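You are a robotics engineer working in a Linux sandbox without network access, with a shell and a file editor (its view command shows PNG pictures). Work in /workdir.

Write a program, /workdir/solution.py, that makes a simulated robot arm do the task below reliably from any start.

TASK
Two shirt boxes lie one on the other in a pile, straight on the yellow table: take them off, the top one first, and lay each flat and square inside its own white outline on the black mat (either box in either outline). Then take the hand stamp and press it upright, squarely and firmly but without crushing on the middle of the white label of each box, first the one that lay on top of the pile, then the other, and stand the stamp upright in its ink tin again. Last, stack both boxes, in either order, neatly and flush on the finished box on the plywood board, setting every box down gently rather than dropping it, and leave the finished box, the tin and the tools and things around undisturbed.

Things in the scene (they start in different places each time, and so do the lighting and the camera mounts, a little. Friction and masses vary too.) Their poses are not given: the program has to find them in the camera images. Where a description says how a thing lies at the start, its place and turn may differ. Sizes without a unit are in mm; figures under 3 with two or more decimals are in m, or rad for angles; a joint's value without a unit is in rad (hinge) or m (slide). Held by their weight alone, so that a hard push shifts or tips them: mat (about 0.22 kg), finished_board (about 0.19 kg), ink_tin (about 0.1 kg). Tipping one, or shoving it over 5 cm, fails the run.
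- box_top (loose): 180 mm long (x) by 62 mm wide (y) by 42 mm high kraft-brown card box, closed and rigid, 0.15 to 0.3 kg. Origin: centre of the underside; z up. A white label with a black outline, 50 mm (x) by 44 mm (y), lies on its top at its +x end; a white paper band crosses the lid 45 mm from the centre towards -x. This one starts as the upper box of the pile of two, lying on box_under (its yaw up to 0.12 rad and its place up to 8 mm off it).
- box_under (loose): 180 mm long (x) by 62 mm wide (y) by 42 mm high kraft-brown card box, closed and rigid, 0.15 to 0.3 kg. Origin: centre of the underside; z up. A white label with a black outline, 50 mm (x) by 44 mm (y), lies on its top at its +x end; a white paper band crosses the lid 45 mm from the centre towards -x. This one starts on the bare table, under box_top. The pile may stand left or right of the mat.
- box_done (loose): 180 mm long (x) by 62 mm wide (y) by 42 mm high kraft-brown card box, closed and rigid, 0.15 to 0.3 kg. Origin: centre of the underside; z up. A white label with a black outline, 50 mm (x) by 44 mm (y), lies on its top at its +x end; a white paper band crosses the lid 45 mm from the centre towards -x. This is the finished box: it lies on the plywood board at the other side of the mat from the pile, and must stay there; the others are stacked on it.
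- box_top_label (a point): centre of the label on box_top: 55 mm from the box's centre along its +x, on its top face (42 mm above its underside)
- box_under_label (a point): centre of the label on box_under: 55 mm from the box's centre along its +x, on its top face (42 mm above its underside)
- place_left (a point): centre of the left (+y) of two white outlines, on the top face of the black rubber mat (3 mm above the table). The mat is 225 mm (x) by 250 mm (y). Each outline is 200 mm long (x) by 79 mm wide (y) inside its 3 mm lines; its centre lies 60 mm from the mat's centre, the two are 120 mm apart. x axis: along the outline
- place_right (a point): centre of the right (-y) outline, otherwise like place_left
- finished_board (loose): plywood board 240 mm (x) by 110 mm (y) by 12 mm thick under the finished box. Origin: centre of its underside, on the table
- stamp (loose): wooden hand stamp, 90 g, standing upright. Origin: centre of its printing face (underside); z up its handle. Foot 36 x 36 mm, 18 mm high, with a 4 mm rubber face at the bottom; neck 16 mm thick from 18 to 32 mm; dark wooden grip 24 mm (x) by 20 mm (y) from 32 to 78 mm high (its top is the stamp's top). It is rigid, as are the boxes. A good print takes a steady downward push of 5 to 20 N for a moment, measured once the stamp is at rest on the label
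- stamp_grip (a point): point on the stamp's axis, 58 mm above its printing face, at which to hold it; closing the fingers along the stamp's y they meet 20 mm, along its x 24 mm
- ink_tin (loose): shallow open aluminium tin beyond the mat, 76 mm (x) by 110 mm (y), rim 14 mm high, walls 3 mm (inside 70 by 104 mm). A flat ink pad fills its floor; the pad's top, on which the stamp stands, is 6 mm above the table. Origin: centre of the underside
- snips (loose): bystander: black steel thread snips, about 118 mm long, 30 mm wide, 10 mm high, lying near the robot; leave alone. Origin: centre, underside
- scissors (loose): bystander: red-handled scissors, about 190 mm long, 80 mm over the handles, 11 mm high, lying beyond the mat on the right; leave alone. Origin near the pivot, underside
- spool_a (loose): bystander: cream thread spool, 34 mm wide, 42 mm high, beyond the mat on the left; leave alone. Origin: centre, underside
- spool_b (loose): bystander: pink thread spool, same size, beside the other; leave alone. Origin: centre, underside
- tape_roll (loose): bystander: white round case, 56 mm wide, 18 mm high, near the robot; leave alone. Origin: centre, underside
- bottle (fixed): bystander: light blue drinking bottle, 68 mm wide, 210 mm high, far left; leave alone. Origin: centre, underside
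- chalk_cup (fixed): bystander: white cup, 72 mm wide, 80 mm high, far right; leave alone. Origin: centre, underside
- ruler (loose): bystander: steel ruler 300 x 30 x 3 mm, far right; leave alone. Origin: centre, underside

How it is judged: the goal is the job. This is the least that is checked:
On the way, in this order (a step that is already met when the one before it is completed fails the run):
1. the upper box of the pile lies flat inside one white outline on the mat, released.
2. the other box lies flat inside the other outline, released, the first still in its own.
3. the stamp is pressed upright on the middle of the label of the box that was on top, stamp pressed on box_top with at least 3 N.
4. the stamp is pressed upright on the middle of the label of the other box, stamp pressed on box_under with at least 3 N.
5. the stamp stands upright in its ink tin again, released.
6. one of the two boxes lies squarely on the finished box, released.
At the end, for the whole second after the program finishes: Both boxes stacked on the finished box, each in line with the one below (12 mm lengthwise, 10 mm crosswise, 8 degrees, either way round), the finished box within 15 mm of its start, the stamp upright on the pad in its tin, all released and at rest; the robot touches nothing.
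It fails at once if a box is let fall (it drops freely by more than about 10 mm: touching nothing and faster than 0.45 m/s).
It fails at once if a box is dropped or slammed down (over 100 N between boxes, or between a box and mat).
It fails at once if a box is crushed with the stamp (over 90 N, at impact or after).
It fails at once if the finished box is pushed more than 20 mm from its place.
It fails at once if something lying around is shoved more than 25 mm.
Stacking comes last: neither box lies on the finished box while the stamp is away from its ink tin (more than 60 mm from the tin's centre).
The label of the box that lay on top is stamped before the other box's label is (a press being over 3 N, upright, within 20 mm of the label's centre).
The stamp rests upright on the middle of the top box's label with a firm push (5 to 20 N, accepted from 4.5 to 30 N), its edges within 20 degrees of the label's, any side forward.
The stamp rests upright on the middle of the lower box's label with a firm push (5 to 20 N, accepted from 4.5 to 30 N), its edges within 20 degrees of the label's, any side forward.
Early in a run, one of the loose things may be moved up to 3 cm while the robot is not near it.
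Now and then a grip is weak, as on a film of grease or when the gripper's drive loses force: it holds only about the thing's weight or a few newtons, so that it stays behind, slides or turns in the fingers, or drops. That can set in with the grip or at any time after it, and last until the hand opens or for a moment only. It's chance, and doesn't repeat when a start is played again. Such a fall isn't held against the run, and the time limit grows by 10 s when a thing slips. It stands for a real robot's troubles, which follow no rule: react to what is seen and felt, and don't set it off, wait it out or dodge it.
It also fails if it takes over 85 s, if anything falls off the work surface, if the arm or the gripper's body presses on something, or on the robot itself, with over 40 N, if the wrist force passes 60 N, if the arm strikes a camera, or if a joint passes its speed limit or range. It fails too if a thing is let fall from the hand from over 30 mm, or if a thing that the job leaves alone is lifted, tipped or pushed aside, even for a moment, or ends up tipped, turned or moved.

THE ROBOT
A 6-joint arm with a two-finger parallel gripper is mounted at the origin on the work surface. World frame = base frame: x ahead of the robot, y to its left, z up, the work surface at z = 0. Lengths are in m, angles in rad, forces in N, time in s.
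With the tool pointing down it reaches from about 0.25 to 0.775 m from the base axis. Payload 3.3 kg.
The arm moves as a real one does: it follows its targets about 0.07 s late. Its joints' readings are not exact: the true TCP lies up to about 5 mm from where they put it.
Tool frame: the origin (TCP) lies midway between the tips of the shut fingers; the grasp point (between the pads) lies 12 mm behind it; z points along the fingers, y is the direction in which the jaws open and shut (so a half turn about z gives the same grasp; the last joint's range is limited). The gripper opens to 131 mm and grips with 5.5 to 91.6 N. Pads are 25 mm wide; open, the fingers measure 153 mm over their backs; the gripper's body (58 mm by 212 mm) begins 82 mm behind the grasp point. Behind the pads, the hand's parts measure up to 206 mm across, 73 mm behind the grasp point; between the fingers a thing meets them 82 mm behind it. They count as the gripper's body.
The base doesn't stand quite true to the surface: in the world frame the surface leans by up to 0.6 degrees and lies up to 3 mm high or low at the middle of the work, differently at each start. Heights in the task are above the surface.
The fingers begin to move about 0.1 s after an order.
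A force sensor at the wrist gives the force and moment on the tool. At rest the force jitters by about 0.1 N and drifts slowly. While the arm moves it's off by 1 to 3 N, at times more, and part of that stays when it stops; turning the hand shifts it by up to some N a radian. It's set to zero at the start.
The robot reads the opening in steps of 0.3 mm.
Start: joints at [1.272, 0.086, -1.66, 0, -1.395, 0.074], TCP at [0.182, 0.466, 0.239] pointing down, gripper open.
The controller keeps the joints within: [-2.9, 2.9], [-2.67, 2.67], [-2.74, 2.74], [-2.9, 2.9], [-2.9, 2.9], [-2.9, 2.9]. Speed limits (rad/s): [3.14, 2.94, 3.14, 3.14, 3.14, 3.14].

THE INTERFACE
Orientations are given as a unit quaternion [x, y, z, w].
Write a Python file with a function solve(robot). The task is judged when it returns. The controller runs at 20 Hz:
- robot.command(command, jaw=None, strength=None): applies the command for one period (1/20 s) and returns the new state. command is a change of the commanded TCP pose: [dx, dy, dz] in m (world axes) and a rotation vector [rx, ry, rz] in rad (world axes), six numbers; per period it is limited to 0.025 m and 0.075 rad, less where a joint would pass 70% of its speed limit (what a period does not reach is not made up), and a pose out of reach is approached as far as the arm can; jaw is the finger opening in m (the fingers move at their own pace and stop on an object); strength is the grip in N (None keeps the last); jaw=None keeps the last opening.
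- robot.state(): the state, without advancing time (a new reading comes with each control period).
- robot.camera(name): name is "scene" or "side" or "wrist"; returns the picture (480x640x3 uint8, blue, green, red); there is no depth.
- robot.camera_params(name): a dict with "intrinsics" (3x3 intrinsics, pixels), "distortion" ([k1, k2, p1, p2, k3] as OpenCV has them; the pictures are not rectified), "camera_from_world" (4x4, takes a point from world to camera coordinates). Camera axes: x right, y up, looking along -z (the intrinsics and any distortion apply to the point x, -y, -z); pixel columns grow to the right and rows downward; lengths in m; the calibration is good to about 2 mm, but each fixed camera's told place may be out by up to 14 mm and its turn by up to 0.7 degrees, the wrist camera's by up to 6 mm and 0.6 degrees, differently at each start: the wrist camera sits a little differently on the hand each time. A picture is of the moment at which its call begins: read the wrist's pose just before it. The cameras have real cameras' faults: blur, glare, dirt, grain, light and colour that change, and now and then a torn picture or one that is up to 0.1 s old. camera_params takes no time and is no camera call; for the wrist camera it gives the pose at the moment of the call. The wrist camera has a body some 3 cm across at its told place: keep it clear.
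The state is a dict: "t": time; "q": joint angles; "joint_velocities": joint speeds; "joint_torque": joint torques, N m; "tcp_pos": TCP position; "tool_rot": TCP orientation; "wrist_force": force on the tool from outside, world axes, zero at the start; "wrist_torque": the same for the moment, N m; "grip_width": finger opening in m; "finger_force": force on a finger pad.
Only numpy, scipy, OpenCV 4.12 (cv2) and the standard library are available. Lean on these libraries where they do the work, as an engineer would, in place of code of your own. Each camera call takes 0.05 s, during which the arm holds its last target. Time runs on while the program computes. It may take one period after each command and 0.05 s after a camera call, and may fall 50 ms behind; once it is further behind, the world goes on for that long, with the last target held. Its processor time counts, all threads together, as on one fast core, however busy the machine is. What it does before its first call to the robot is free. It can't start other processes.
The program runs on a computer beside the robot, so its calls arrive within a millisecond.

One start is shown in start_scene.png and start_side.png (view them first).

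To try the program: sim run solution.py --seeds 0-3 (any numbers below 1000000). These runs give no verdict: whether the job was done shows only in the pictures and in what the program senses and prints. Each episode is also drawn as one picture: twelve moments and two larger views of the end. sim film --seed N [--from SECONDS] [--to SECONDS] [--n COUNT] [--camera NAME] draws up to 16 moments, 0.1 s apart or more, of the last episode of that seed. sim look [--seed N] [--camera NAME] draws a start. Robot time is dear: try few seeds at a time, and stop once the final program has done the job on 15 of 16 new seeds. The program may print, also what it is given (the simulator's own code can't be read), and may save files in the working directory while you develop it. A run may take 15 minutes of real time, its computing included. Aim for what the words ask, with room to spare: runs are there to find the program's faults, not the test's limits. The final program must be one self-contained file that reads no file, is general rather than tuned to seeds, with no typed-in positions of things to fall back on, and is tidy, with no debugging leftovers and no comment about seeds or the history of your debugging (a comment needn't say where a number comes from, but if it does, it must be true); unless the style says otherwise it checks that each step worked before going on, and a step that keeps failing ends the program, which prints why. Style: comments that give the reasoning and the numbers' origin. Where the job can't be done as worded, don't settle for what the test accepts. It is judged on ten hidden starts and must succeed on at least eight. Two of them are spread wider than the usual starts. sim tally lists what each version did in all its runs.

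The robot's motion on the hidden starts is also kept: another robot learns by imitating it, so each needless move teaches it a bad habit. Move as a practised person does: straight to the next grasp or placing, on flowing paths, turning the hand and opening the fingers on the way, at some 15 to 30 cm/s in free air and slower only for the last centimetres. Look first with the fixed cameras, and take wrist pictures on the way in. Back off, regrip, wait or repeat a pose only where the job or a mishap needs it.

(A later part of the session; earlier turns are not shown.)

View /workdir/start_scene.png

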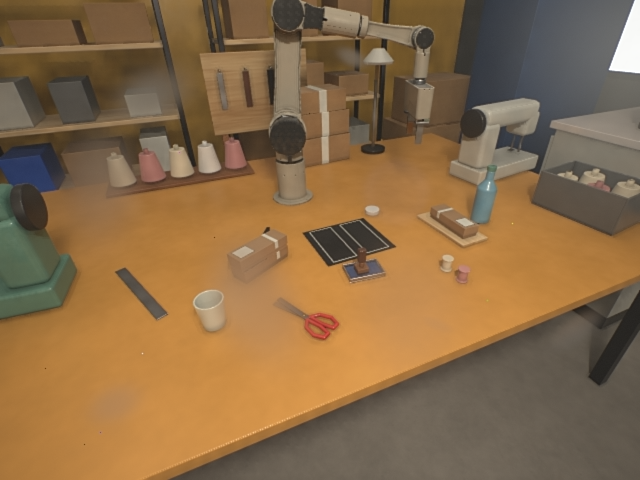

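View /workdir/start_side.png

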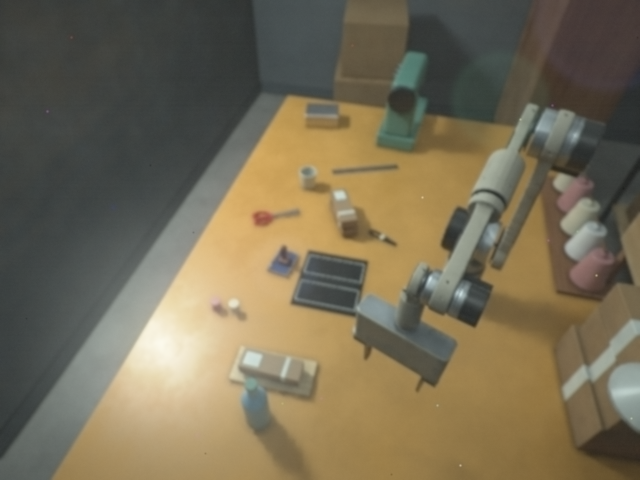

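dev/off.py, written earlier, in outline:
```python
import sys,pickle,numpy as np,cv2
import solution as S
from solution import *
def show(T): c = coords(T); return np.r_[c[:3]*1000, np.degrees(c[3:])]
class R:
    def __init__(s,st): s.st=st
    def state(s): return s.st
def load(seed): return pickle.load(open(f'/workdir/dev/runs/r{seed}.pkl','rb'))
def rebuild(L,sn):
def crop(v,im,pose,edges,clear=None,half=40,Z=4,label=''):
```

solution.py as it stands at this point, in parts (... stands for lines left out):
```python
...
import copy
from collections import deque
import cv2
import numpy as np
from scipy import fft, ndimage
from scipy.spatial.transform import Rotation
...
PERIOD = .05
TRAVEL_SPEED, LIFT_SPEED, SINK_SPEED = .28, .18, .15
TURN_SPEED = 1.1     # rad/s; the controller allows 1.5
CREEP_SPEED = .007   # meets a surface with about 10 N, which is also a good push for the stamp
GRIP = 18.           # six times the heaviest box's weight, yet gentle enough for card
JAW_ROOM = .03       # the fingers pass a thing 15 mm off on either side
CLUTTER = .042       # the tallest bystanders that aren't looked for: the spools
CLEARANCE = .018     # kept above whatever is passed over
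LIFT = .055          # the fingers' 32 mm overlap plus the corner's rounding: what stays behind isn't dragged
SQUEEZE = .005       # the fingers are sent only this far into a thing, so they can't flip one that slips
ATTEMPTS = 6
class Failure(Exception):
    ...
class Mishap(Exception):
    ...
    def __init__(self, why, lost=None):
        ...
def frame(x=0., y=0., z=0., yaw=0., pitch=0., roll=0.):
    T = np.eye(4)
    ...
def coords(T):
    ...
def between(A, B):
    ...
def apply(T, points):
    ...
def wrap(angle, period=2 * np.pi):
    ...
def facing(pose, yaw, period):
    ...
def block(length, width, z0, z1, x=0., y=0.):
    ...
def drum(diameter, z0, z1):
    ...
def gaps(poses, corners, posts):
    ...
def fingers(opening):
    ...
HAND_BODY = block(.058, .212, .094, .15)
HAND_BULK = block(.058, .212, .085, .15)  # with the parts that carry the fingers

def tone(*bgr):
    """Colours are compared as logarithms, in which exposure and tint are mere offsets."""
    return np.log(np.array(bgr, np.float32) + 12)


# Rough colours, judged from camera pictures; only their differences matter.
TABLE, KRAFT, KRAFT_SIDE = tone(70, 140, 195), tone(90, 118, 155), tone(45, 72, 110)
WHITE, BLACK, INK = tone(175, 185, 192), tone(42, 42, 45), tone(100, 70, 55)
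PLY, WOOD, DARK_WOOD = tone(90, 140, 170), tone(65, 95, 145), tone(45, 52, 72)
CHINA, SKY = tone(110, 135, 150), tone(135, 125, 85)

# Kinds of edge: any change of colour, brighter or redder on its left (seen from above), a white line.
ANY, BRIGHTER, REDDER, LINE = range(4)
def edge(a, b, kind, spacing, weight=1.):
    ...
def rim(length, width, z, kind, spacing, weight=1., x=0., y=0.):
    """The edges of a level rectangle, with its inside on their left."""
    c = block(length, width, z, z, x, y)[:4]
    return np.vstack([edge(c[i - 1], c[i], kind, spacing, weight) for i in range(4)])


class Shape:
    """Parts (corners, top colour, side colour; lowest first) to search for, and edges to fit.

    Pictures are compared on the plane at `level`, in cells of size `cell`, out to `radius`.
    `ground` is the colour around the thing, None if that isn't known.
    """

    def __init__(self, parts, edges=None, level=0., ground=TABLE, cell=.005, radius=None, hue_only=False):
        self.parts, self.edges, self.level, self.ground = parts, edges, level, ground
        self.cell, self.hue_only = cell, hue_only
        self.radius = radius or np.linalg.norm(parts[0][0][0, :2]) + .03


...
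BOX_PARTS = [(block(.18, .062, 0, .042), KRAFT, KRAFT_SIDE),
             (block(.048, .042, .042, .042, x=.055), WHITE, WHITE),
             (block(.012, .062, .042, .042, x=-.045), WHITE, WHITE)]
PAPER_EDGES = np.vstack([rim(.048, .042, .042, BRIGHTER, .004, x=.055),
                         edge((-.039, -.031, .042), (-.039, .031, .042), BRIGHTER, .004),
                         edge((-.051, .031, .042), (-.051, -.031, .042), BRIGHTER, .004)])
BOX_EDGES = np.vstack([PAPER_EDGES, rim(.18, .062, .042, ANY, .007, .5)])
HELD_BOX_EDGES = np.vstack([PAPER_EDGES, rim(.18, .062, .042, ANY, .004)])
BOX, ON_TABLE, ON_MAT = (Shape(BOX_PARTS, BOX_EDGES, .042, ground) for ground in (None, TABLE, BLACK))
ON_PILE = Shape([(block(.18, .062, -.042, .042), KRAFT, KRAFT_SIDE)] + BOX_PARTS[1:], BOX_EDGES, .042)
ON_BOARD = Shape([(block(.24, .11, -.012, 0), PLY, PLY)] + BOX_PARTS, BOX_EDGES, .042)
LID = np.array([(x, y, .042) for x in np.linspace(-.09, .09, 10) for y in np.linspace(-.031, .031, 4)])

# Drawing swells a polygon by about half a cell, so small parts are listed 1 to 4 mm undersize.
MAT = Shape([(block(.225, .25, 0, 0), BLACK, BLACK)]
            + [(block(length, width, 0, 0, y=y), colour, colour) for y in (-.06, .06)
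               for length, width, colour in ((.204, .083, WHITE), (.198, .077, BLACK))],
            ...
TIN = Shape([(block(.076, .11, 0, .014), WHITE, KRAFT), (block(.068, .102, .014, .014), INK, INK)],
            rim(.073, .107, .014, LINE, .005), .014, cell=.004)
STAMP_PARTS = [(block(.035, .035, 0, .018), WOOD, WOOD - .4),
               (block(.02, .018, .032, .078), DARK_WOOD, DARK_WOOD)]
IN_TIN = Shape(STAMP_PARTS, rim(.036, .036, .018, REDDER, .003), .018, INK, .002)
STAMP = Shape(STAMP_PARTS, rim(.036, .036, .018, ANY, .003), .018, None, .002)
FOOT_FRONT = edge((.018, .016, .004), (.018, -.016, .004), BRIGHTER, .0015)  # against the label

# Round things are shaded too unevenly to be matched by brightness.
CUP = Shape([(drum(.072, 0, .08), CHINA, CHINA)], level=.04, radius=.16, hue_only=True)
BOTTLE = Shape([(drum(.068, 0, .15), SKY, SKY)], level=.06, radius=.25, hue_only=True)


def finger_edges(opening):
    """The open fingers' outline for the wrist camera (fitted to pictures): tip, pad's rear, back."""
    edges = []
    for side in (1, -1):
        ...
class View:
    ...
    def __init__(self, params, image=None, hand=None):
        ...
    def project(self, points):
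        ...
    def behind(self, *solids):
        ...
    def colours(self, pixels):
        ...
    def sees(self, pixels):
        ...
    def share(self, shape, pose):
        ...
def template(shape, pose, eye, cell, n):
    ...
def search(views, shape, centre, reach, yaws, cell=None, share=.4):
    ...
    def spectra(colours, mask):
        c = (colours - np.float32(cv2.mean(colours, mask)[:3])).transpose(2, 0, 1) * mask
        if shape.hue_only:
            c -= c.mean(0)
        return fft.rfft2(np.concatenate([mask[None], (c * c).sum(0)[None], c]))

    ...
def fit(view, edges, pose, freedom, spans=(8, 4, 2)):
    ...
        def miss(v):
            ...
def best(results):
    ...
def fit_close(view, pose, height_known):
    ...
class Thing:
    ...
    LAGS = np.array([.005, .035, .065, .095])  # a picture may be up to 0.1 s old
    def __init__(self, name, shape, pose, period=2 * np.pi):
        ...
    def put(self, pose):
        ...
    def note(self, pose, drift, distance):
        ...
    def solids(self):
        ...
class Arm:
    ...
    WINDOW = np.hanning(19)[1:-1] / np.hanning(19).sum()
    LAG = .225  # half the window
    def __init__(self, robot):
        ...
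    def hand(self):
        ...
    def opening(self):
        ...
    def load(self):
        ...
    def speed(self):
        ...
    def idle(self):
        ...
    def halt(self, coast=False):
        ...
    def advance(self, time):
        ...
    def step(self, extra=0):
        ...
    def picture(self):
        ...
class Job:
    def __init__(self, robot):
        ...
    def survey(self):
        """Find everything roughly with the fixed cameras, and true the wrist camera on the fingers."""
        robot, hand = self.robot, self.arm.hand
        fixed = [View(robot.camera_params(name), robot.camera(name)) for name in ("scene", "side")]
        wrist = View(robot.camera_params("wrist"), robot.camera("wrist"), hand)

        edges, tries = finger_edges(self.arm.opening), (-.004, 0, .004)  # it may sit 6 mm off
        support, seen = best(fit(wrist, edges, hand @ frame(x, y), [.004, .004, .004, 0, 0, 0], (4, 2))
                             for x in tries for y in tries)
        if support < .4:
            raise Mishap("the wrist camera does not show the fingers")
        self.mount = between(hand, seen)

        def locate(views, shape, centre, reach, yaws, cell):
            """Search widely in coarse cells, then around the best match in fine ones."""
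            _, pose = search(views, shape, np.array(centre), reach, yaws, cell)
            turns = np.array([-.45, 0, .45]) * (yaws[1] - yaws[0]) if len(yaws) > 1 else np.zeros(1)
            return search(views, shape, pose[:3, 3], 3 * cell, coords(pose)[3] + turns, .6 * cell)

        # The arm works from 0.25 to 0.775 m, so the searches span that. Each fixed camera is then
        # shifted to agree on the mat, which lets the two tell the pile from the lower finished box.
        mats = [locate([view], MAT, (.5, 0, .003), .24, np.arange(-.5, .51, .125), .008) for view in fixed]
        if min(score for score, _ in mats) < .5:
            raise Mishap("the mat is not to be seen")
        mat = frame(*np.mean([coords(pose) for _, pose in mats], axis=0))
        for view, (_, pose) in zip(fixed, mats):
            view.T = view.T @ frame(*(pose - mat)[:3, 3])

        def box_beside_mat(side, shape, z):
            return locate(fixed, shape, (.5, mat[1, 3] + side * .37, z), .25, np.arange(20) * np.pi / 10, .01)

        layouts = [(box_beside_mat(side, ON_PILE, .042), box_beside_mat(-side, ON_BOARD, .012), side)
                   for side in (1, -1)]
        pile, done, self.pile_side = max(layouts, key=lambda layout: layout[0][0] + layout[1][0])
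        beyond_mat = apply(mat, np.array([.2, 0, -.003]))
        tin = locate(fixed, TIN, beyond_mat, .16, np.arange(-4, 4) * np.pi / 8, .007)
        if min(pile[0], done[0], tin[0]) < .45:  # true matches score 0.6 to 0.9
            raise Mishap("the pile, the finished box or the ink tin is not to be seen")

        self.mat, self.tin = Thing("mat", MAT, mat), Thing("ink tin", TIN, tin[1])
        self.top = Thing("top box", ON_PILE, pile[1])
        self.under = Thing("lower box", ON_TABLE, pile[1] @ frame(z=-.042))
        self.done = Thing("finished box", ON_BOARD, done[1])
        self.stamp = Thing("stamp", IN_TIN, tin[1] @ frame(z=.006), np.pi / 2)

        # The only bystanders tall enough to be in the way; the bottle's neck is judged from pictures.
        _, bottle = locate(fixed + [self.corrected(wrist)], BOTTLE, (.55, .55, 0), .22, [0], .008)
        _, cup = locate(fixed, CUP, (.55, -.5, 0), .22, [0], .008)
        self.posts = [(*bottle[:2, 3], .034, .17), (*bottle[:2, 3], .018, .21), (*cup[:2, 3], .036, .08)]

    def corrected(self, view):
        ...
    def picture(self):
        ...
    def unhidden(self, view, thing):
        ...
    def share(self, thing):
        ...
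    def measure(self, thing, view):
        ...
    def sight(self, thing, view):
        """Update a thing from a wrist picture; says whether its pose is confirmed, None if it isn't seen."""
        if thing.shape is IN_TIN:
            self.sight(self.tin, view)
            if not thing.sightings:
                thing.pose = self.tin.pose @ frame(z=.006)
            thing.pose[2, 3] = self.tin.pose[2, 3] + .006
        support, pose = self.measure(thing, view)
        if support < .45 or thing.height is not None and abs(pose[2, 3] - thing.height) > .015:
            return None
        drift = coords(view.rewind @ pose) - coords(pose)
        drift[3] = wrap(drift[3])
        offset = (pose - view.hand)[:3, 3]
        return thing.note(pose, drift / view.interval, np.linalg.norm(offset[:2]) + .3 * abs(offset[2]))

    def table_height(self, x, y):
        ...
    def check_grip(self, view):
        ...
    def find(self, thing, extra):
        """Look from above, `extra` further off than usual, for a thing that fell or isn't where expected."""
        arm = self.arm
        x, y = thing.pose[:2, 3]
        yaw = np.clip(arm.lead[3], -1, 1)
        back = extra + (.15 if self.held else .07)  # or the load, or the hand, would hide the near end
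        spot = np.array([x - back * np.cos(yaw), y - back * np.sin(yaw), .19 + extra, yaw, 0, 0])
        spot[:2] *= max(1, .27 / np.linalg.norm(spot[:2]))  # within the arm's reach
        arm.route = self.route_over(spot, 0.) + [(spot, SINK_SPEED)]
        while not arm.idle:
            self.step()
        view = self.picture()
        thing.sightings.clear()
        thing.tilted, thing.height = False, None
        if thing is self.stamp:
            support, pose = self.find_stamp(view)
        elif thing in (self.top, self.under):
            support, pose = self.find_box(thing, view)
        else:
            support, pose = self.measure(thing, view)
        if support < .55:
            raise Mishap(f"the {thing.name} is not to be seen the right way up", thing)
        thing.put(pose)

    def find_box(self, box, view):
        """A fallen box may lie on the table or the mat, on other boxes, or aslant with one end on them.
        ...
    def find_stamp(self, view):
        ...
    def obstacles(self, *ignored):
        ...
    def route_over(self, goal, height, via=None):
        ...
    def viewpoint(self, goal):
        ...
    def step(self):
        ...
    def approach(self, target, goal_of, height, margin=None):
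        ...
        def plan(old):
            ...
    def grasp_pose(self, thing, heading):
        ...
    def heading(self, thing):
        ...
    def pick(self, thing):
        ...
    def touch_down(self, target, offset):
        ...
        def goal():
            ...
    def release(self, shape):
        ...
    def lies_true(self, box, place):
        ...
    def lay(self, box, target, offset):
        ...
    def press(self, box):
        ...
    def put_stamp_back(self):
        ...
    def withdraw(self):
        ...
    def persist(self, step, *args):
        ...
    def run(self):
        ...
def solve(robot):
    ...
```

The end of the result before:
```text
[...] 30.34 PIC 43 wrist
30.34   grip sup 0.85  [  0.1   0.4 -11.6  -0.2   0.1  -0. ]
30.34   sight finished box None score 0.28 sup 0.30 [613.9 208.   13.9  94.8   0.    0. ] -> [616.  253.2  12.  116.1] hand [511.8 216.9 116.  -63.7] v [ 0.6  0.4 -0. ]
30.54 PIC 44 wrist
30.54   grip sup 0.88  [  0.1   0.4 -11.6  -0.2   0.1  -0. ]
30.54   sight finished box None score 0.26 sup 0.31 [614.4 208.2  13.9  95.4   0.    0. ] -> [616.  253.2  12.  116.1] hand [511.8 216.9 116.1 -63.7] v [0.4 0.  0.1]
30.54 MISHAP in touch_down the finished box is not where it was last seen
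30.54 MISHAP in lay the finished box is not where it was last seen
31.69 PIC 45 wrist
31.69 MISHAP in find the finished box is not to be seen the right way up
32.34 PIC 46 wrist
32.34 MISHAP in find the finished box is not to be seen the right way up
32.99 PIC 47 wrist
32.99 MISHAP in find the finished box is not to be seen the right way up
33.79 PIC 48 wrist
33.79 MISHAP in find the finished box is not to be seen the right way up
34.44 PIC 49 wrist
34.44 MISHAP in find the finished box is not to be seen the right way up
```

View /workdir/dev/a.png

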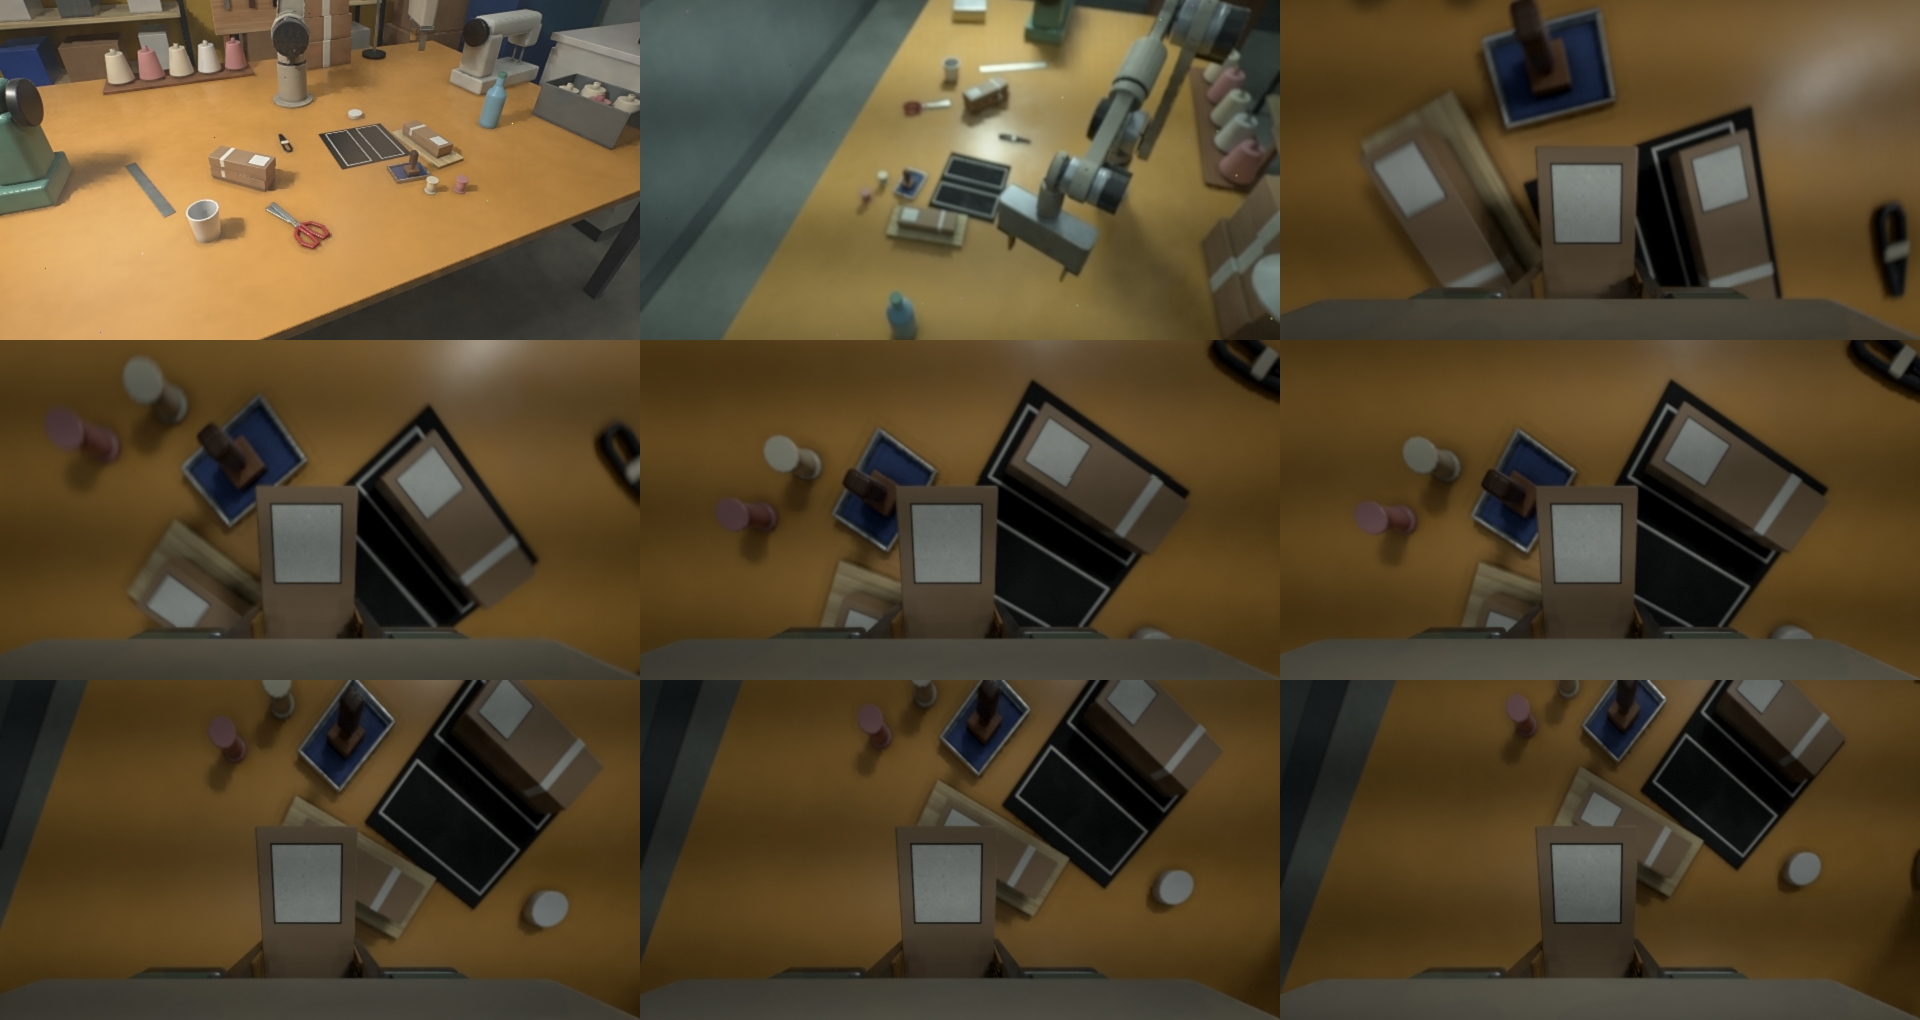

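```bash
cd /workdir/dev; cat t5.py; python3 - <<'E'
import pickle
for s in range(12,20):
    L=pickle.load(open(f'runs/r{s}.pkl','rb'))
    pickle.dump(L['pics'][:3],open(f'start{s}.pkl','wb'))
d=pickle.load(open('s0.pkl','rb')); print(type(d), d.keys() if hasattr(d,'keys') else len(d))
E
```

```text
import sys,pickle,time,glob; sys.path.insert(0,'/workdir')
import solution as S, numpy as np
np.set_printoptions(precision=0,suppress=True,linewidth=200)
class Rob:
    def __init__(s,d): s.d=d
    def state(s): return s.d['s']
    def camera(s,n): return s.d[n][0]
    def camera_params(s,n): return s.d[n][1]
sc=[]; f=S.search
def g(*a,**k):
    r=f(*a,**k); sc.append(r[0]); return r
S.search=g
def starts():
    for i in range(12): yield i,pickle.load(open(f'/workdir/dev/s{i}.pkl','rb'))
    for fn in sorted(glob.glob('/workdir/dev/runs/r*.pkl')):
        n=int(fn.split('/r')[-1][:-4])
        if n<12: continue
        P=pickle.load(open(fn,'rb'))['pics']; d={p[0]:(p[3],p[2]) for p in P[:3]}; d['s']=P[0][1]; yield n,d
for i,d in starts():
    sc.clear(); t=time.process_time()
    try: j=S.Job(Rob(d)); j.survey()
    except Exception as e: print(i,repr(e),np.round(np.array(sc)*100)); continue
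    sh=lambda T:np.r_[T[:2,3]*1000,np.degrees(S.coords(T)[3])]
    print(i,'%.2f'%(time.process_time()-t),*[sh(t.pose) for t in(j.mat,j.top,j.done,j.tin)],np.array(j.posts)[1:,:2].ravel()*1000,np.array(sc[1::2])*100)
<class 'dict'> dict_keys(['scene', 'side', 'wrist', 's'])
```

```bash
cd /workdir/dev; sed -i "s#glob('/workdir/dev/runs/r\*.pkl')#glob('/workdir/dev/runs/r[0-9]*.pkl')#" t5.py; python3 t5.py; echo; grep -H "sight finished box True" runs/r1[3-9].txt | awk -F'->' '{print substr($1,1,12),$2}' | cut -c1-50 | sort -u -k1,1
```

```text
0 1.00 [436.  48.  -4.] [ 440. -396.   -8.] [590. 342. -18.] [617.  83.   0.] [ 459.  561.  641. -417.] [69. 78. 61. 48. 74. 75. 67. 71. 74.]
1 1.09 [486.  36.   4.] [ 364. -308.   80.] [590. 250. -28.] [667.  16.  10.] [ 430.  590.  670. -484.] [85. 80. 54. 52. 86. 77. 66. 78. 68.]
2 1.18 [ 510. -112.   -3.] [ 450. -382.   10.] [396. 238.   0.] [703. -42.   0.] [ 515.  545.  686. -473.] [83. 78. 45. 51. 75. 64. 65. 70. 75.]
3 1.04 [430.  -8.   0.] [ 530. -322.  154.] [460. 392. -18.] [630. -29.  10.] [ 462.  566.  689. -479.] [78. 77. 37. 52. 66. 69. 66. 71. 68.]
4 0.96 [469.   8.  -3.] [ 454. -262. -136.] [500. 444.  18.] [650.  35.   0.] [ 419.  636.  617. -476.] [75. 80. 57. 48. 81. 75. 68. 77. 55.]
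5 1.16 [522.   8.  -3.] [ 390.  388. -144.] [ 420. -362.  -44.] [697.  57.   0.] [ 435.  550.  662. -508.] [76. 79. 85. 69. 44. 49. 60. 78. 74.]
6 1.08 [435. 104.  -3.] [ 440.  470. -162.] [ 590. -286.   18.] [631.  44.   0.] [ 472.  588.  630. -468.] [80. 82. 77. 68. 56. 46. 71. 78. 54.]
7 0.70 [414. -46.  -3.] [ 470. -372.  -54.] [536. 268.  26.] [596. -47. -10.] [ 412.  628.  697. -444.] [79. 81. 47. 50. 67. 80. 67. 76. 78.]
8 0.74 [504. -98.   3.] [374. 286. -36.] [ 464. -388.  -28.] [ 692. -140.  -10.] [ 502.  598.  617. -476.] [76. 83. 86. 63. 74. 52. 64. 78. 43.]
9 0.80 [509.  24.   3.] [516. 360.  18.] [ 480. -240.   10.] [687. 112.  10.] [ 451.  569.  681. -447.] [84. 82. 84. 68. 41. 52. 65. 74. 73.]
10 0.71 [462.  -4.  -3.] [ 580. -242.  -26.] [540. 386.   0.] [637. -25.   0.] [ 512.  572.  633. -436.] [84. 81. 56. 53. 87. 70. 61. 73. 65.]
11 0.77 [520.  86.  -4.] [ 630.  330. -134.] [ 544. -394.  -28.] [715.  97.   0.] [ 406.  531.  497. -343.] [82. 78. 86. 70. 69. 52. 62. 75. 31.]
12 0.94 [448. 107.  -3.] [ 490. -297.   46.] [616. 253. 116.] [643. 159. -10.] [ 494.  614.  656. -423.] [74. 76. 45. 47. 79. 46. 64. 82. 48.]
13 1.16 [434.  84.  -3.] [ 430. -200. -144.] [494. 398. -10.] [609. 147.   0.] [ 475.  606.  630. -457.] [80. 81. 55. 52. 87. 79. 66. 79. 76.]
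14 0.98 [426. 112.   3.] [510. 468. 134.] [ 440. -238.   -8.] [605. 123.   0.] [ 494.  630.  697. -423.] [79. 81. 67. 76. 54. 48. 63. 82. 70.]
15 0.87 [436.  -4.  -4.] [420. 312. -36.] [ 440. -404.  -26.] [617. -21.   0.] [ 435.  598.  641. -415.] [81. 80. 78. 77. 57. 53. 63. 78. 57.]
16 0.96 [520.  58.  -2.] [ 454. -372.   46.] [370. 272.  18.] [702.  67. -10.] [ 494.  582.  668. -455.] [80. 79. 39. 52. 89. 58. 65. 80. 44.]
17 1.12 [448. -92.   0.] [494. 344. 126.] [ 460. -312.    0.] [627. -68.  10.] [ 440.  596.  649. -436.] [78. 80. 86. 72. 52. 63. 69. 78. 74.]
18 0.84 [534.  18.  -4.] [520. 308.  72.] [ 580. -272.   18.] [723.  58.  10.] [ 449.  550.  662. -500.] [70. 77. 77. 66. 51. 44. 74. 76. 61.]
19 0.80 [472. 112.  -4.] [358. 382.  -8.] [ 530. -404.    0.] [658. 139.   0.] [ 475.  539.  713. -425.] [84. 79. 77. 70. 57. 45. 65. 80. 57.]

runs/r13.txt  [499.1 398.7  14.4 -12.2] hand [458.
runs/r14.txt  [ 428.4 -239.7   12.9   -6.2] hand [
runs/r15.txt  [ 434.3 -417.6    6.5  -23.2] hand [
runs/r16.txt  [355.7 275.7  11.4  20.6] hand [416.
runs/r17.txt  [ 452.8 -309.    12.1    4.9] hand [
runs/r18.txt  [ 570.7 -290.1   14.6   18.3] hand [
runs/r19.txt  [ 521.8 -417.    11.7    2.7] hand [
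```

```bash
cd /workdir && python3 - <<'E'
s=open('solution.py').read()
def rep(a,b,n=1):
    global s
    assert s.count(a)==n,(s.count(a),a)
    s=s.replace(a,b)
rep('''        def box_beside_mat(side, shape, z):
            return locate(fixed, shape, (.5, mat[1, 3] + side * .37, z), .25, np.arange(20) * np.pi / 10, .01)

        layouts = [(box_beside_mat(side, ON_PILE, .042), box_beside_mat(-side, ON_BOARD, .012), side)
                   for side in (1, -1)]
        pile, done, self.pile_side = max(layouts, key=lambda layout: layout[0][0] + layout[1][0])
        beyond_mat = apply(mat, np.array([.2, 0, -.003]))
        tin = locate(fixed, TIN, beyond_mat, .16, np.arange(-4, 4) * np.pi / 8, .007)
''','''        # What has been found is masked: the templates expect bare table around a thing.
        fixed = [view.behind(apply(mat, MAT.parts[0][0])) for view in fixed]
        beyond_mat = apply(mat, np.array([.2, 0, -.003]))
        tin = locate(fixed, TIN, beyond_mat, .16, np.arange(-4, 4) * np.pi / 8, .007)
        fixed = [view.behind(apply(tin[1], TIN.parts[0][0])) for view in fixed]

        def box_beside_mat(side, shape, z):
            return locate(fixed, shape, (.5, mat[1, 3] + side * .37, z), .25, np.arange(20) * np.pi / 10, .01)

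        layouts = [(box_beside_mat(side, ON_PILE, .042), box_beside_mat(-side, ON_BOARD, .012), side)
                   for side in (1, -1)]
        pile, done, self.pile_side = max(layouts, key=lambda layout: layout[0][0] + layout[1][0])
''')
rep("search(views, shape, np.array(centre), reach, yaws, cell)","search(views, shape, np.array(centre), reach, yaws, cell, .7)")
rep("coords(pose)[3] + turns, .6 * cell)","coords(pose)[3] + turns, .6 * cell, .7)")
open('solution.py','w').write(s)
E
cd dev; python3 t5.py
```

```text
0 0.81 [436.  48.  -4.] [ 440. -396.   -8.] [590. 342. -18.] [617.  83.   0.] [ 459.  561.  641. -417.] [69. 78. 69. 61. 48. 74. 75. 71. 74.]
1 0.80 [486.  36.   4.] [ 364. -308.   80.] [590. 250. -28.] [667.  16.  10.] [ 430.  590.  670. -484.] [85. 80. 66. 54. 52. 86. 77. 78. 68.]
2 0.75 [ 510. -112.   -3.] [ 450. -382.   10.] [396. 238.   0.] [703. -42.   0.] [ 515.  545.  686. -473.] [83. 78. 65. 45. 52. 75. 64. 70. 75.]
3 0.72 [430.  -8.   0.] [ 530. -322.  154.] [460. 392. -18.] [630. -29.  10.] [ 462.  566.  689. -479.] [78. 77. 66. 37. 52. 66. 69. 71. 68.]
4 0.69 [469.   8.  -3.] [ 454. -262. -136.] [500. 444.  18.] [647.  35.   0.] [ 419.  636.  617. -476.] [75. 80. 69. 57. 48. 81. 75. 77. 55.]
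5 0.67 [522.   8.  -3.] [ 390.  388. -144.] [ 420. -362.  -44.] [697.  57.  10.] [ 435.  550.  662. -508.] [76. 79. 63. 85. 69. 44. 49. 78. 74.]
6 0.70 [435. 104.  -3.] [ 440.  470. -162.] [ 590. -286.   18.] [631.  44.   0.] [ 472.  588.  630. -468.] [80. 82. 71. 77. 68. 56. 46. 78. 54.]
7 0.86 [414. -46.  -3.] [ 470. -372.  -54.] [536. 268.  26.] [597. -47. -10.] [ 412.  628.  697. -444.] [79. 81. 69. 47. 50. 67. 80. 76. 78.]
8 0.71 [504. -98.   3.] [374. 286. -36.] [ 464. -388.  -28.] [ 690. -140.  -10.] [ 502.  598.  617. -476.] [76. 83. 64. 86. 63. 74. 52. 78. 43.]
9 0.73 [509.  24.   3.] [516. 360.  18.] [ 480. -240.   10.] [687. 112.  10.] [ 451.  569.  681. -447.] [84. 82. 64. 84. 68. 49. 52. 74. 73.]
10 0.73 [462.  -4.  -3.] [ 580. -242.  -26.] [540. 386.   0.] [634. -22.   0.] [ 512.  572.  633. -436.] [84. 81. 62. 56. 54. 87. 70. 73. 65.]
11 0.92 [520.  86.  -4.] [ 630.  330. -134.] [ 544. -394.  -28.] [715.  97.   0.] [ 406.  531.  497. -343.] [82. 78. 62. 87. 70. 69. 54. 75. 31.]
12 0.96 [448. 107.  -3.] [ 490. -297.   46.] [616. 251. 116.] [643. 159. -10.] [ 489.  614.  656. -423.] [74. 76. 64. 49. 47. 79. 54. 81. 48.]
13 0.92 [434.  84.  -3.] [ 430. -200. -144.] [494. 398. -10.] [609. 147.  10.] [ 475.  606.  630. -457.] [80. 81. 69. 55. 52. 87. 79. 79. 76.]
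14 1.28 [426. 112.   3.] [510. 468. 134.] [ 440. -238.   -8.] [605. 123.   0.] [ 494.  630.  697. -423.] [79. 81. 63. 67. 76. 54. 48. 78. 70.]
15 0.98 [436.  -4.  -4.] [420. 312. -36.] [ 440. -404.  -26.] [617. -21.  10.] [ 435.  598.  641. -415.] [81. 80. 64. 78. 77. 57. 53. 78. 57.]
16 0.96 [520.  58.  -2.] [ 454. -372.   46.] [370. 272.  18.] [702.  67.   0.] [ 494.  582.  668. -455.] [80. 79. 65. 46. 52. 89. 58. 80. 44.]
17 1.08 [448. -92.   0.] [494. 344. 126.] [ 460. -312.    0.] [623. -64.  10.] [ 440.  596.  649. -436.] [78. 80. 72. 86. 72. 52. 63. 78. 74.]
18 1.19 [534.  18.  -4.] [520. 308.  72.] [ 580. -272.   18.] [723.  58.  10.] [ 449.  550.  662. -500.] [70. 77. 75. 77. 66. 43. 44. 76. 61.]
19 1.08 [472. 112.  -4.] [358. 382.  -8.] [ 530. -404.    0.] [658. 139.  10.] [ 475.  539.  713. -425.] [84. 79. 67. 77. 70. 57. 53. 80. 57.]
```

```bash
cd /workdir/dev; cat > t12.py <<'E'
from off import *
ims=[]
for seed,true in ((12,(.497,.305,20)),(16,(.3557,.2757,20.6)),(19,(.522,-.417,2.7)),(14,(.428,-.24,-6))):
    P=load(seed)['pics']
    for n,st,p,im in P[:2]:
        v=View(p,im); c=np.array([*true[:2],.012])
        sc,pose=search([v],ON_BOARD,c,.04,np.radians(true[2]+np.array([-9,0,9])),.006)
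        sc2,_=search([v],ON_BOARD,c,.04,np.radians(true[2]+np.array([-9,0,9])),.01)
        print(seed,n,'%.2f %.2f'%(sc,sc2),show(pose)[:4])
        N=100;cell=.004
        axis=(np.arange(N)-N//2)*cell
        plane=np.dstack([*np.meshgrid(axis,axis),np.full((N,N),.042)])+pose[:3,3]
        a=v.colours(v.project(plane)); col,m=template(ON_BOARD,pose,np.linalg.inv(v.T)[:3,3],cell,N)
        b=(np.exp(col)-12)*m[...,None]
        for x in (a,b): ims.append(cv2.resize(np.clip(x,0,255).astype(np.uint8),None,fx=3,fy=3))
sheet(ims,4)
E
python3 t12.py
```

View /workdir/dev/a.png

```text
12 scene 0.37 0.34 [533. 293.  12.  11.]
12 side 0.58 0.53 [527. 311.  12.  11.]
16 scene 0.59 0.57 [373.7 281.7  12.   20.6]
16 side 0.54 0.53 [367.7 269.7  12.   20.6]
19 scene 0.64 0.65 [ 516.  -405.    12.     2.7]
19 side 0.80 0.80 [ 546.  -399.    12.     2.7]
14 scene 0.74 0.68 [ 428. -234.   12.   -6.]
14 side 0.81 0.82 [ 446. -240.   12.   -6.]
```

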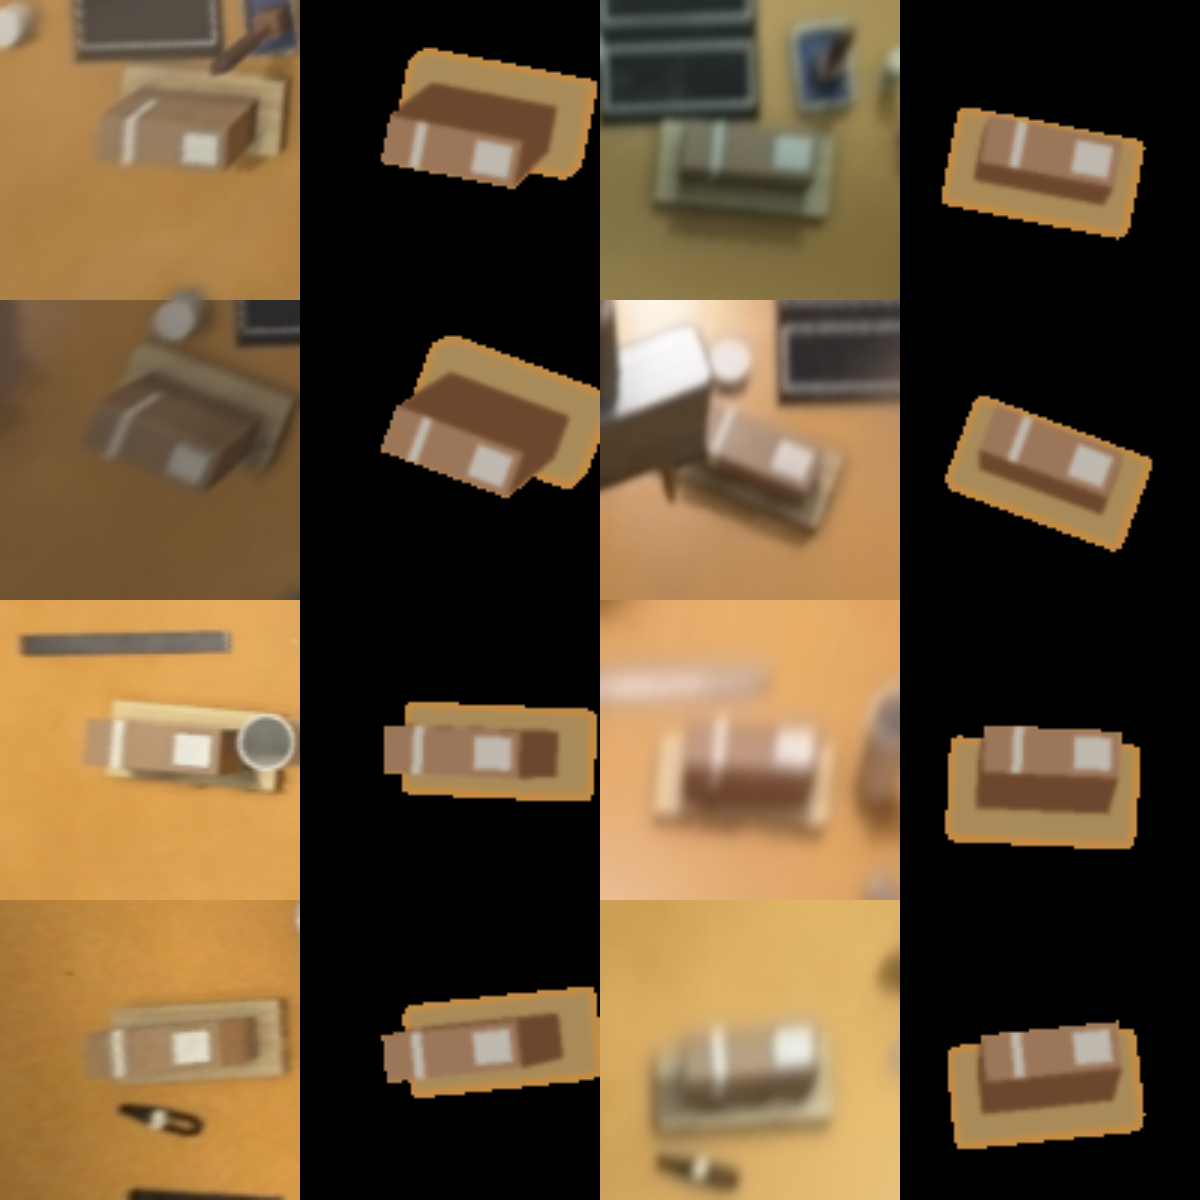

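```bash
cd /workdir && python3 - <<'E'
s=open('solution.py').read()
def rep(a,b,n=1):
    global s
    assert s.count(a)==n,(s.count(a),a)
    s=s.replace(a,b)
rep('''    `ground` is the colour around the thing, None if that isn't known.
''','''    `ground` is the colour around the thing, None if that isn't known. `shading` is the share of the
    brightness that is ignored in favour of hue, because it depends on where the light comes from.
''')
rep("radius=None, hue_only=False):","radius=None, shading=0.):")
rep("self.cell, self.hue_only = cell, hue_only","self.cell, self.shading = cell, shading")
rep("hue_only=True","shading=1",2)
rep('''        if shape.hue_only:
            c -= c.mean(0)
''','''        c -= shape.shading * c.mean(0)
''')
open('solution.py','w').write(s)
E
cd dev; cat > t13.py <<'E'
from off import *
import glob,copy
from multiprocessing import Pool
class Rob:
    def __init__(s,d): s.d=d
    def state(s): return s.d['s']
    def camera(s,n): return s.d[n][0]
    def camera_params(s,n): return s.d[n][1]
def start(i):
    if i<12: return pickle.load(open(f's{i}.pkl','rb'))
    P=pickle.load(open(f'start{i}.pkl','rb')); d={p[0]:(p[3],p[2]) for p in P[:3]}; d['s']=P[0][1]; return d
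def prep(i):
    calls=[]; f=S.search
    def g(*a,**k): calls.append(a); return f(*a,**k)
    S.search=g; j=Job(Rob(start(i))); j.survey(); S.search=f
    views=[c for c in calls if c[1] is ON_BOARD][0][0]
    views=[v.behind(apply(j.arm.hand,block(.09,.22,0,.16)),apply(j.arm.hand,block(.1,.1,.15,.33))) for v in views]
    done=j.done.pose if i!=12 else frame(.527,.305,.012,np.radians(11))
    return views,j.mat.pose,j.top.pose,done,j.pile_side
def locate(views, shape, centre, reach, yaws, cell):
    s0, pose = search(views, shape, np.array(centre), reach, yaws, cell,.7)
    return s0,*search(views, shape, pose[:3, 3], 3 * cell, coords(pose)[3] + np.array([-.14,0,.14]), .6 * cell,.7)
def var(shape,k,side):
    s=copy.copy(shape); s.shading=k
    s.parts=[(c,t,(KRAFT+(KRAFT_SIDE-KRAFT)*side) if sd is KRAFT_SIDE else sd) for c,t,sd in shape.parts]; return s
VARS=[(0,1),(.5,1),(0,.5),(.5,.5),(.7,.5),(.5,.25)]
def one(i):
    views,mat,top,done,side=prep(i); out=[]
    for k,sd in VARS:
        row=[]
        for shape,true,sg,z in ((ON_PILE,top,side,.042),(ON_BOARD,done,-side,.012)):
            sh=var(shape,k,sd); Y=np.arange(20)*np.pi/10; d=abs(wrap(Y-coords(true)[3]))
            t0,t,_=locate(views,sh,true[:3,3],.025,Y[d<.33],.01)
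            f0,f,p=locate(views,sh,(.5,mat[1,3]+sg*.37,z),.25,Y[(d>.6)&(d<np.pi-.4)],.01)
            other=var(ON_BOARD if shape is ON_PILE else ON_PILE,k,sd)
            _,o,_=locate(views,other,(*true[:2,3],.054-z),.06,Y[(d<.33)|(d>np.pi-.33)],.01)
            row+=[t,t0-f0,t-o]
        out.append(row)
    return out
if __name__=='__main__':
    r=np.array(Pool(4).map(one,range(20)))*100
    for v,x in zip(VARS,r.transpose(1,0,2)):
        print(v,'min',x.min(0).round(),'2nd',np.sort(x,0)[1].round(),'mean',x.mean(0).round(),'layout min',(x[:,2]+x[:,5]).min().round())
E
python3 t13.py
```

```text
(0, 1) min [ 66.  11.  19.  59.   5. -10.] 2nd [67. 13. 23. 63.  8. -0.] mean [80. 21. 30. 71. 19. 19.] layout min 23.0
(0.5, 1) min [68.  6. 19. 61.  6. -7.] 2nd [70. 17. 20. 61. 11.  3.] mean [78. 23. 28. 70. 21. 23.] layout min 23.0
(0, 0.5) min [68.  8. 23. 59.  7. -7.] 2nd [69. 14. 24. 60. 11.  4.] mean [78. 21. 31. 70. 20. 20.] layout min 24.0
(0.5, 0.5) min [58. -4. 17. 56.  8. -4.] 2nd [70. 15. 17. 58. 13.  4.] mean [74. 22. 26. 68. 20. 22.] layout min 23.0
(0.7, 0.5) min [ 51. -14.  11.  55.   9.  -0.] 2nd [65. 10. 13. 56.  9.  5.] mean [72. 19. 22. 69. 18. 24.] layout min 22.0
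(0.5, 0.25) min [ 48. -10.  13.  51.   8.  -1.] 2nd [62. 10. 15. 53. 10.  5.] mean [68. 19. 22. 65. 18. 21.] layout min 21.0
```

```bash
cd /workdir/dev; sed -i 's/row+=\[t,t0-f0,t-o\]/row+=[t,t0-f0,t-f]/; s/^VARS=.*/VARS=[(0,1),(.3,.7),(.5,.7),(.4,1)]/' t13.py; cat >> t13.py <<'E'
    print(r[:,1].round())
E
python3 t13.py
```

```text
(0, 1) min [66. 11. 10. 59.  5.  4.] 2nd [67. 13. 12. 63.  8.  8.] mean [80. 21. 20. 71. 19. 21.] layout min 14.0
(0.3, 0.7) min [69.  7. 11. 60.  7.  8.] 2nd [69. 16. 12. 61. 11. 11.] mean [78. 22. 21. 70. 21. 22.] layout min 19.0
(0.5, 0.7) min [63.  1.  6. 59.  7.  9.] 2nd [71. 17. 11. 60. 13. 10.] mean [77. 23. 20. 70. 21. 21.] layout min 20.0
(0.4, 1) min [68.  9. 10. 60.  6.  7.] 2nd [69. 15. 12. 62.  9. 10.] mean [79. 23. 21. 70. 21. 22.] layout min 17.0
[[74. 23. 19. 74. 27. 26.]
 [85. 23. 18. 77. 18. 24.]
 [76. 17. 21. 74. 21. 23.]
 [69. 16. 17. 72. 20. 19.]
 [78. 21. 19. 74. 23. 25.]
 [80. 24. 19. 71. 19. 25.]
 [69.  7. 12. 65. 16. 16.]
 [70. 25. 26. 79. 31. 31.]
 [83. 23. 22. 60. 13. 11.]
 [82. 24. 19. 70. 11. 25.]
 [84. 29. 32. 70. 21. 21.]
 [84. 25. 19. 66. 20. 21.]
 [76. 17. 11. 61.  7.  8.]
 [85. 31. 20. 79. 28. 27.]
 [70. 16. 28. 78. 26. 28.]
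 [77. 27. 29. 73. 30. 25.]
 [84. 21. 13. 62. 15. 11.]
 [84. 36. 41. 73. 20. 18.]
 [77. 20. 16. 63. 21. 25.]
 [76. 23. 17. 68. 25. 24.]]
```

```bash
cd /workdir && python3 - <<'E'
s=open('solution.py').read()
def rep(a,b,n=1):
    global s
    assert s.count(a)==n,(s.count(a),a)
    s=s.replace(a,b)
rep("tone(45, 72, 110)","tone(56, 84, 122)")
rep("+ BOX_PARTS[1:], BOX_EDGES, .042)","+ BOX_PARTS[1:], BOX_EDGES, .042, shading=.3)")
rep("+ BOX_PARTS, BOX_EDGES, .042)","+ BOX_PARTS, BOX_EDGES, .042, shading=.3)")
rep('''        fixed = [View(robot.camera_params(name), robot.camera(name)) for name in ("scene", "side")]
''','''        own = [apply(hand, part) for part in (block(.09, .22, 0, .16), block(.1, .1, .15, .33))]  # roughly
        fixed = [View(robot.camera_params(name), robot.camera(name)).behind(*own) for name in ("scene", "side")]
''')
rep("< .45:  # true matches","< .35:  # true matches")
rep('''        x, y = thing.pose[:2, 3]
        yaw = np.clip(arm.lead[3], -1, 1)
        back = extra + (.15 if self.held else .07)  # or the load, or the hand, would hide the near end
        spot = np.array([x - back * np.cos(yaw), y - back * np.sin(yaw), .19 + extra, yaw, 0, 0])
''','''        place = frame(*thing.pose[:2, 3], 0, np.clip(arm.lead[3], -1, 1))
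        # The hand hides what is behind it, and a load what is straight ahead.
        aside = np.copysign(.16, between(place, arm.hand)[1, 3]) if self.held else 0.
        spot = coords(place @ frame(-.07 - extra, aside, .19 + extra))
''')
rep('''        else:
            support, pose = self.measure(thing, view)
        if support < .55''','''        else:  # the fixed cameras were mistaken; the mat and the tin look the same after a half turn
            yaws = coords(thing.pose)[3] + np.arange(-9, 27 if thing is self.done else 9) * np.pi / 18
            _, thing.pose = search([self.unhidden(view, thing)], thing.shape, thing.pose[:3, 3], .16, yaws, .007, .6)
            support, pose = self.measure(thing, view)
        if support < .55''')
rep('''        thing.put(pose)

    def find_box''','''        thing.put(pose)
        thing.height = None  # from this far it is only good to a few mm

    def find_box''')
open('solution.py','w').write(s)
E
cd dev; python3 t5.py
```

```text
0 0.83 [436.  48.  -4.] [ 440. -402.   -8.] [590. 342. -18.] [619.  85.   0.] [ 459.  561.  641. -417.] [69. 78. 69. 61. 49. 74. 74. 71. 74.]
1 0.85 [486.  36.   4.] [ 370. -308.   80.] [590. 250. -26.] [667.  16.  10.] [ 430.  590.  670. -484.] [85. 80. 66. 51. 50. 85. 77. 78. 68.]
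2 0.90 [ 510. -112.   -3.] [ 450. -382.   10.] [390. 238.   0.] [703. -42.   0.] [ 515.  545.  686. -473.] [83. 78. 65. 45. 55. 76. 74. 70. 75.]
3 0.85 [428.  -8.   0.] [ 530. -322.  154.] [460. 392. -18.] [628. -29.  10.] [ 462.  561.  689. -479.] [78. 78. 65. 33. 45. 68. 71. 70. 66.]
4 1.18 [469.   8.  -3.] [ 454. -262. -136.] [500. 444.  18.] [647.  35.   0.] [ 419.  636.  617. -476.] [75. 80. 69. 54. 46. 78. 74. 77. 55.]
5 1.25 [522.   8.  -3.] [ 384.  388. -144.] [ 420. -362.  -44.] [697.  57.  10.] [ 435.  550.  662. -508.] [76. 79. 63. 80. 71. 46. 42. 78. 74.]
6 1.08 [435. 104.  -3.] [ 438.  468. -162.] [ 590. -286.   18.] [631.  44.   0.] [ 472.  588.  630. -468.] [80. 81. 71. 68. 65. 52. 48. 78. 54.]
7 1.21 [414. -46.  -3.] [ 470. -370.  -54.] [536. 268.  26.] [597. -47. -10.] [ 412.  628.  697. -444.] [79. 81. 69. 44. 47. 70. 78. 76. 78.]
8 1.06 [504. -98.   3.] [374. 288. -36.] [ 464. -388.  -28.] [ 690. -140.  -10.] [ 502.  598.  617. -476.] [76. 83. 64. 82. 60. 67. 50. 78. 43.]
9 0.71 [509.  24.   3.] [516. 360.  18.] [ 480. -246.   10.] [687. 112.  10.] [ 451.  569.  681. -447.] [84. 82. 64. 82. 71. 44. 49. 74. 73.]
10 0.83 [462.  -4.  -3.] [ 580. -242.  -26.] [540. 386.   0.] [634. -22.   0.] [ 512.  572.  633. -436.] [84. 81. 62. 53. 53. 84. 70. 73. 65.]
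11 0.85 [520.  86.  -4.] [ 630.  330. -134.] [ 544. -394.  -28.] [715.  97.   0.] [ 406.  531.  497. -343.] [82. 78. 62. 84. 66. 64. 52. 75. 31.]
12 0.93 [449. 107.  -3.] [ 490. -297.   46.] [536. 295.   8.] [646. 159. -10.] [ 489.  614.  656. -423.] [74. 77. 64. 42. 44. 76. 61. 81. 48.]
13 1.11 [434.  84.  -3.] [ 430. -200. -144.] [494. 398. -10.] [609. 147.  10.] [ 475.  606.  630. -457.] [80. 80. 69. 53. 52. 85. 79. 79. 76.]
14 1.25 [426. 112.   3.] [510. 468. 134.] [ 440. -238.   -8.] [605. 123.   0.] [ 494.  630.  697. -423.] [79. 84. 63. 70. 77. 50. 49. 78. 70.]
15 1.23 [438.  -4.  -4.] [420. 306. -36.] [ 440. -404.  -26.] [617. -21.  10.] [ 435.  596.  641. -415.] [81. 80. 64. 77. 73. 56. 50. 77. 57.]
16 0.90 [520.  58.  -2.] [ 454. -372.   46.] [370. 272.  18.] [702.  67.   0.] [ 494.  582.  668. -455.] [80. 79. 65. 40. 48. 84. 62. 80. 44.]
17 0.77 [448. -92.   0.] [494. 344. 126.] [ 460. -312.    8.] [623. -64.  10.] [ 440.  596.  649. -436.] [78. 80. 72. 84. 73. 48. 59. 78. 74.]
18 0.77 [534.  18.  -4.] [520. 308.  72.] [ 580. -272.   18.] [723.  58.  10.] [ 449.  550.  662. -500.] [70. 77. 75. 77. 63. 48. 43. 76. 61.]
19 1.23 [472. 112.  -4.] [360. 382.  -8.] [ 530. -404.    8.] [658. 139.  10.] [ 475.  539.  713. -425.] [84. 79. 67. 76. 67. 53. 50. 80. 57.]
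```

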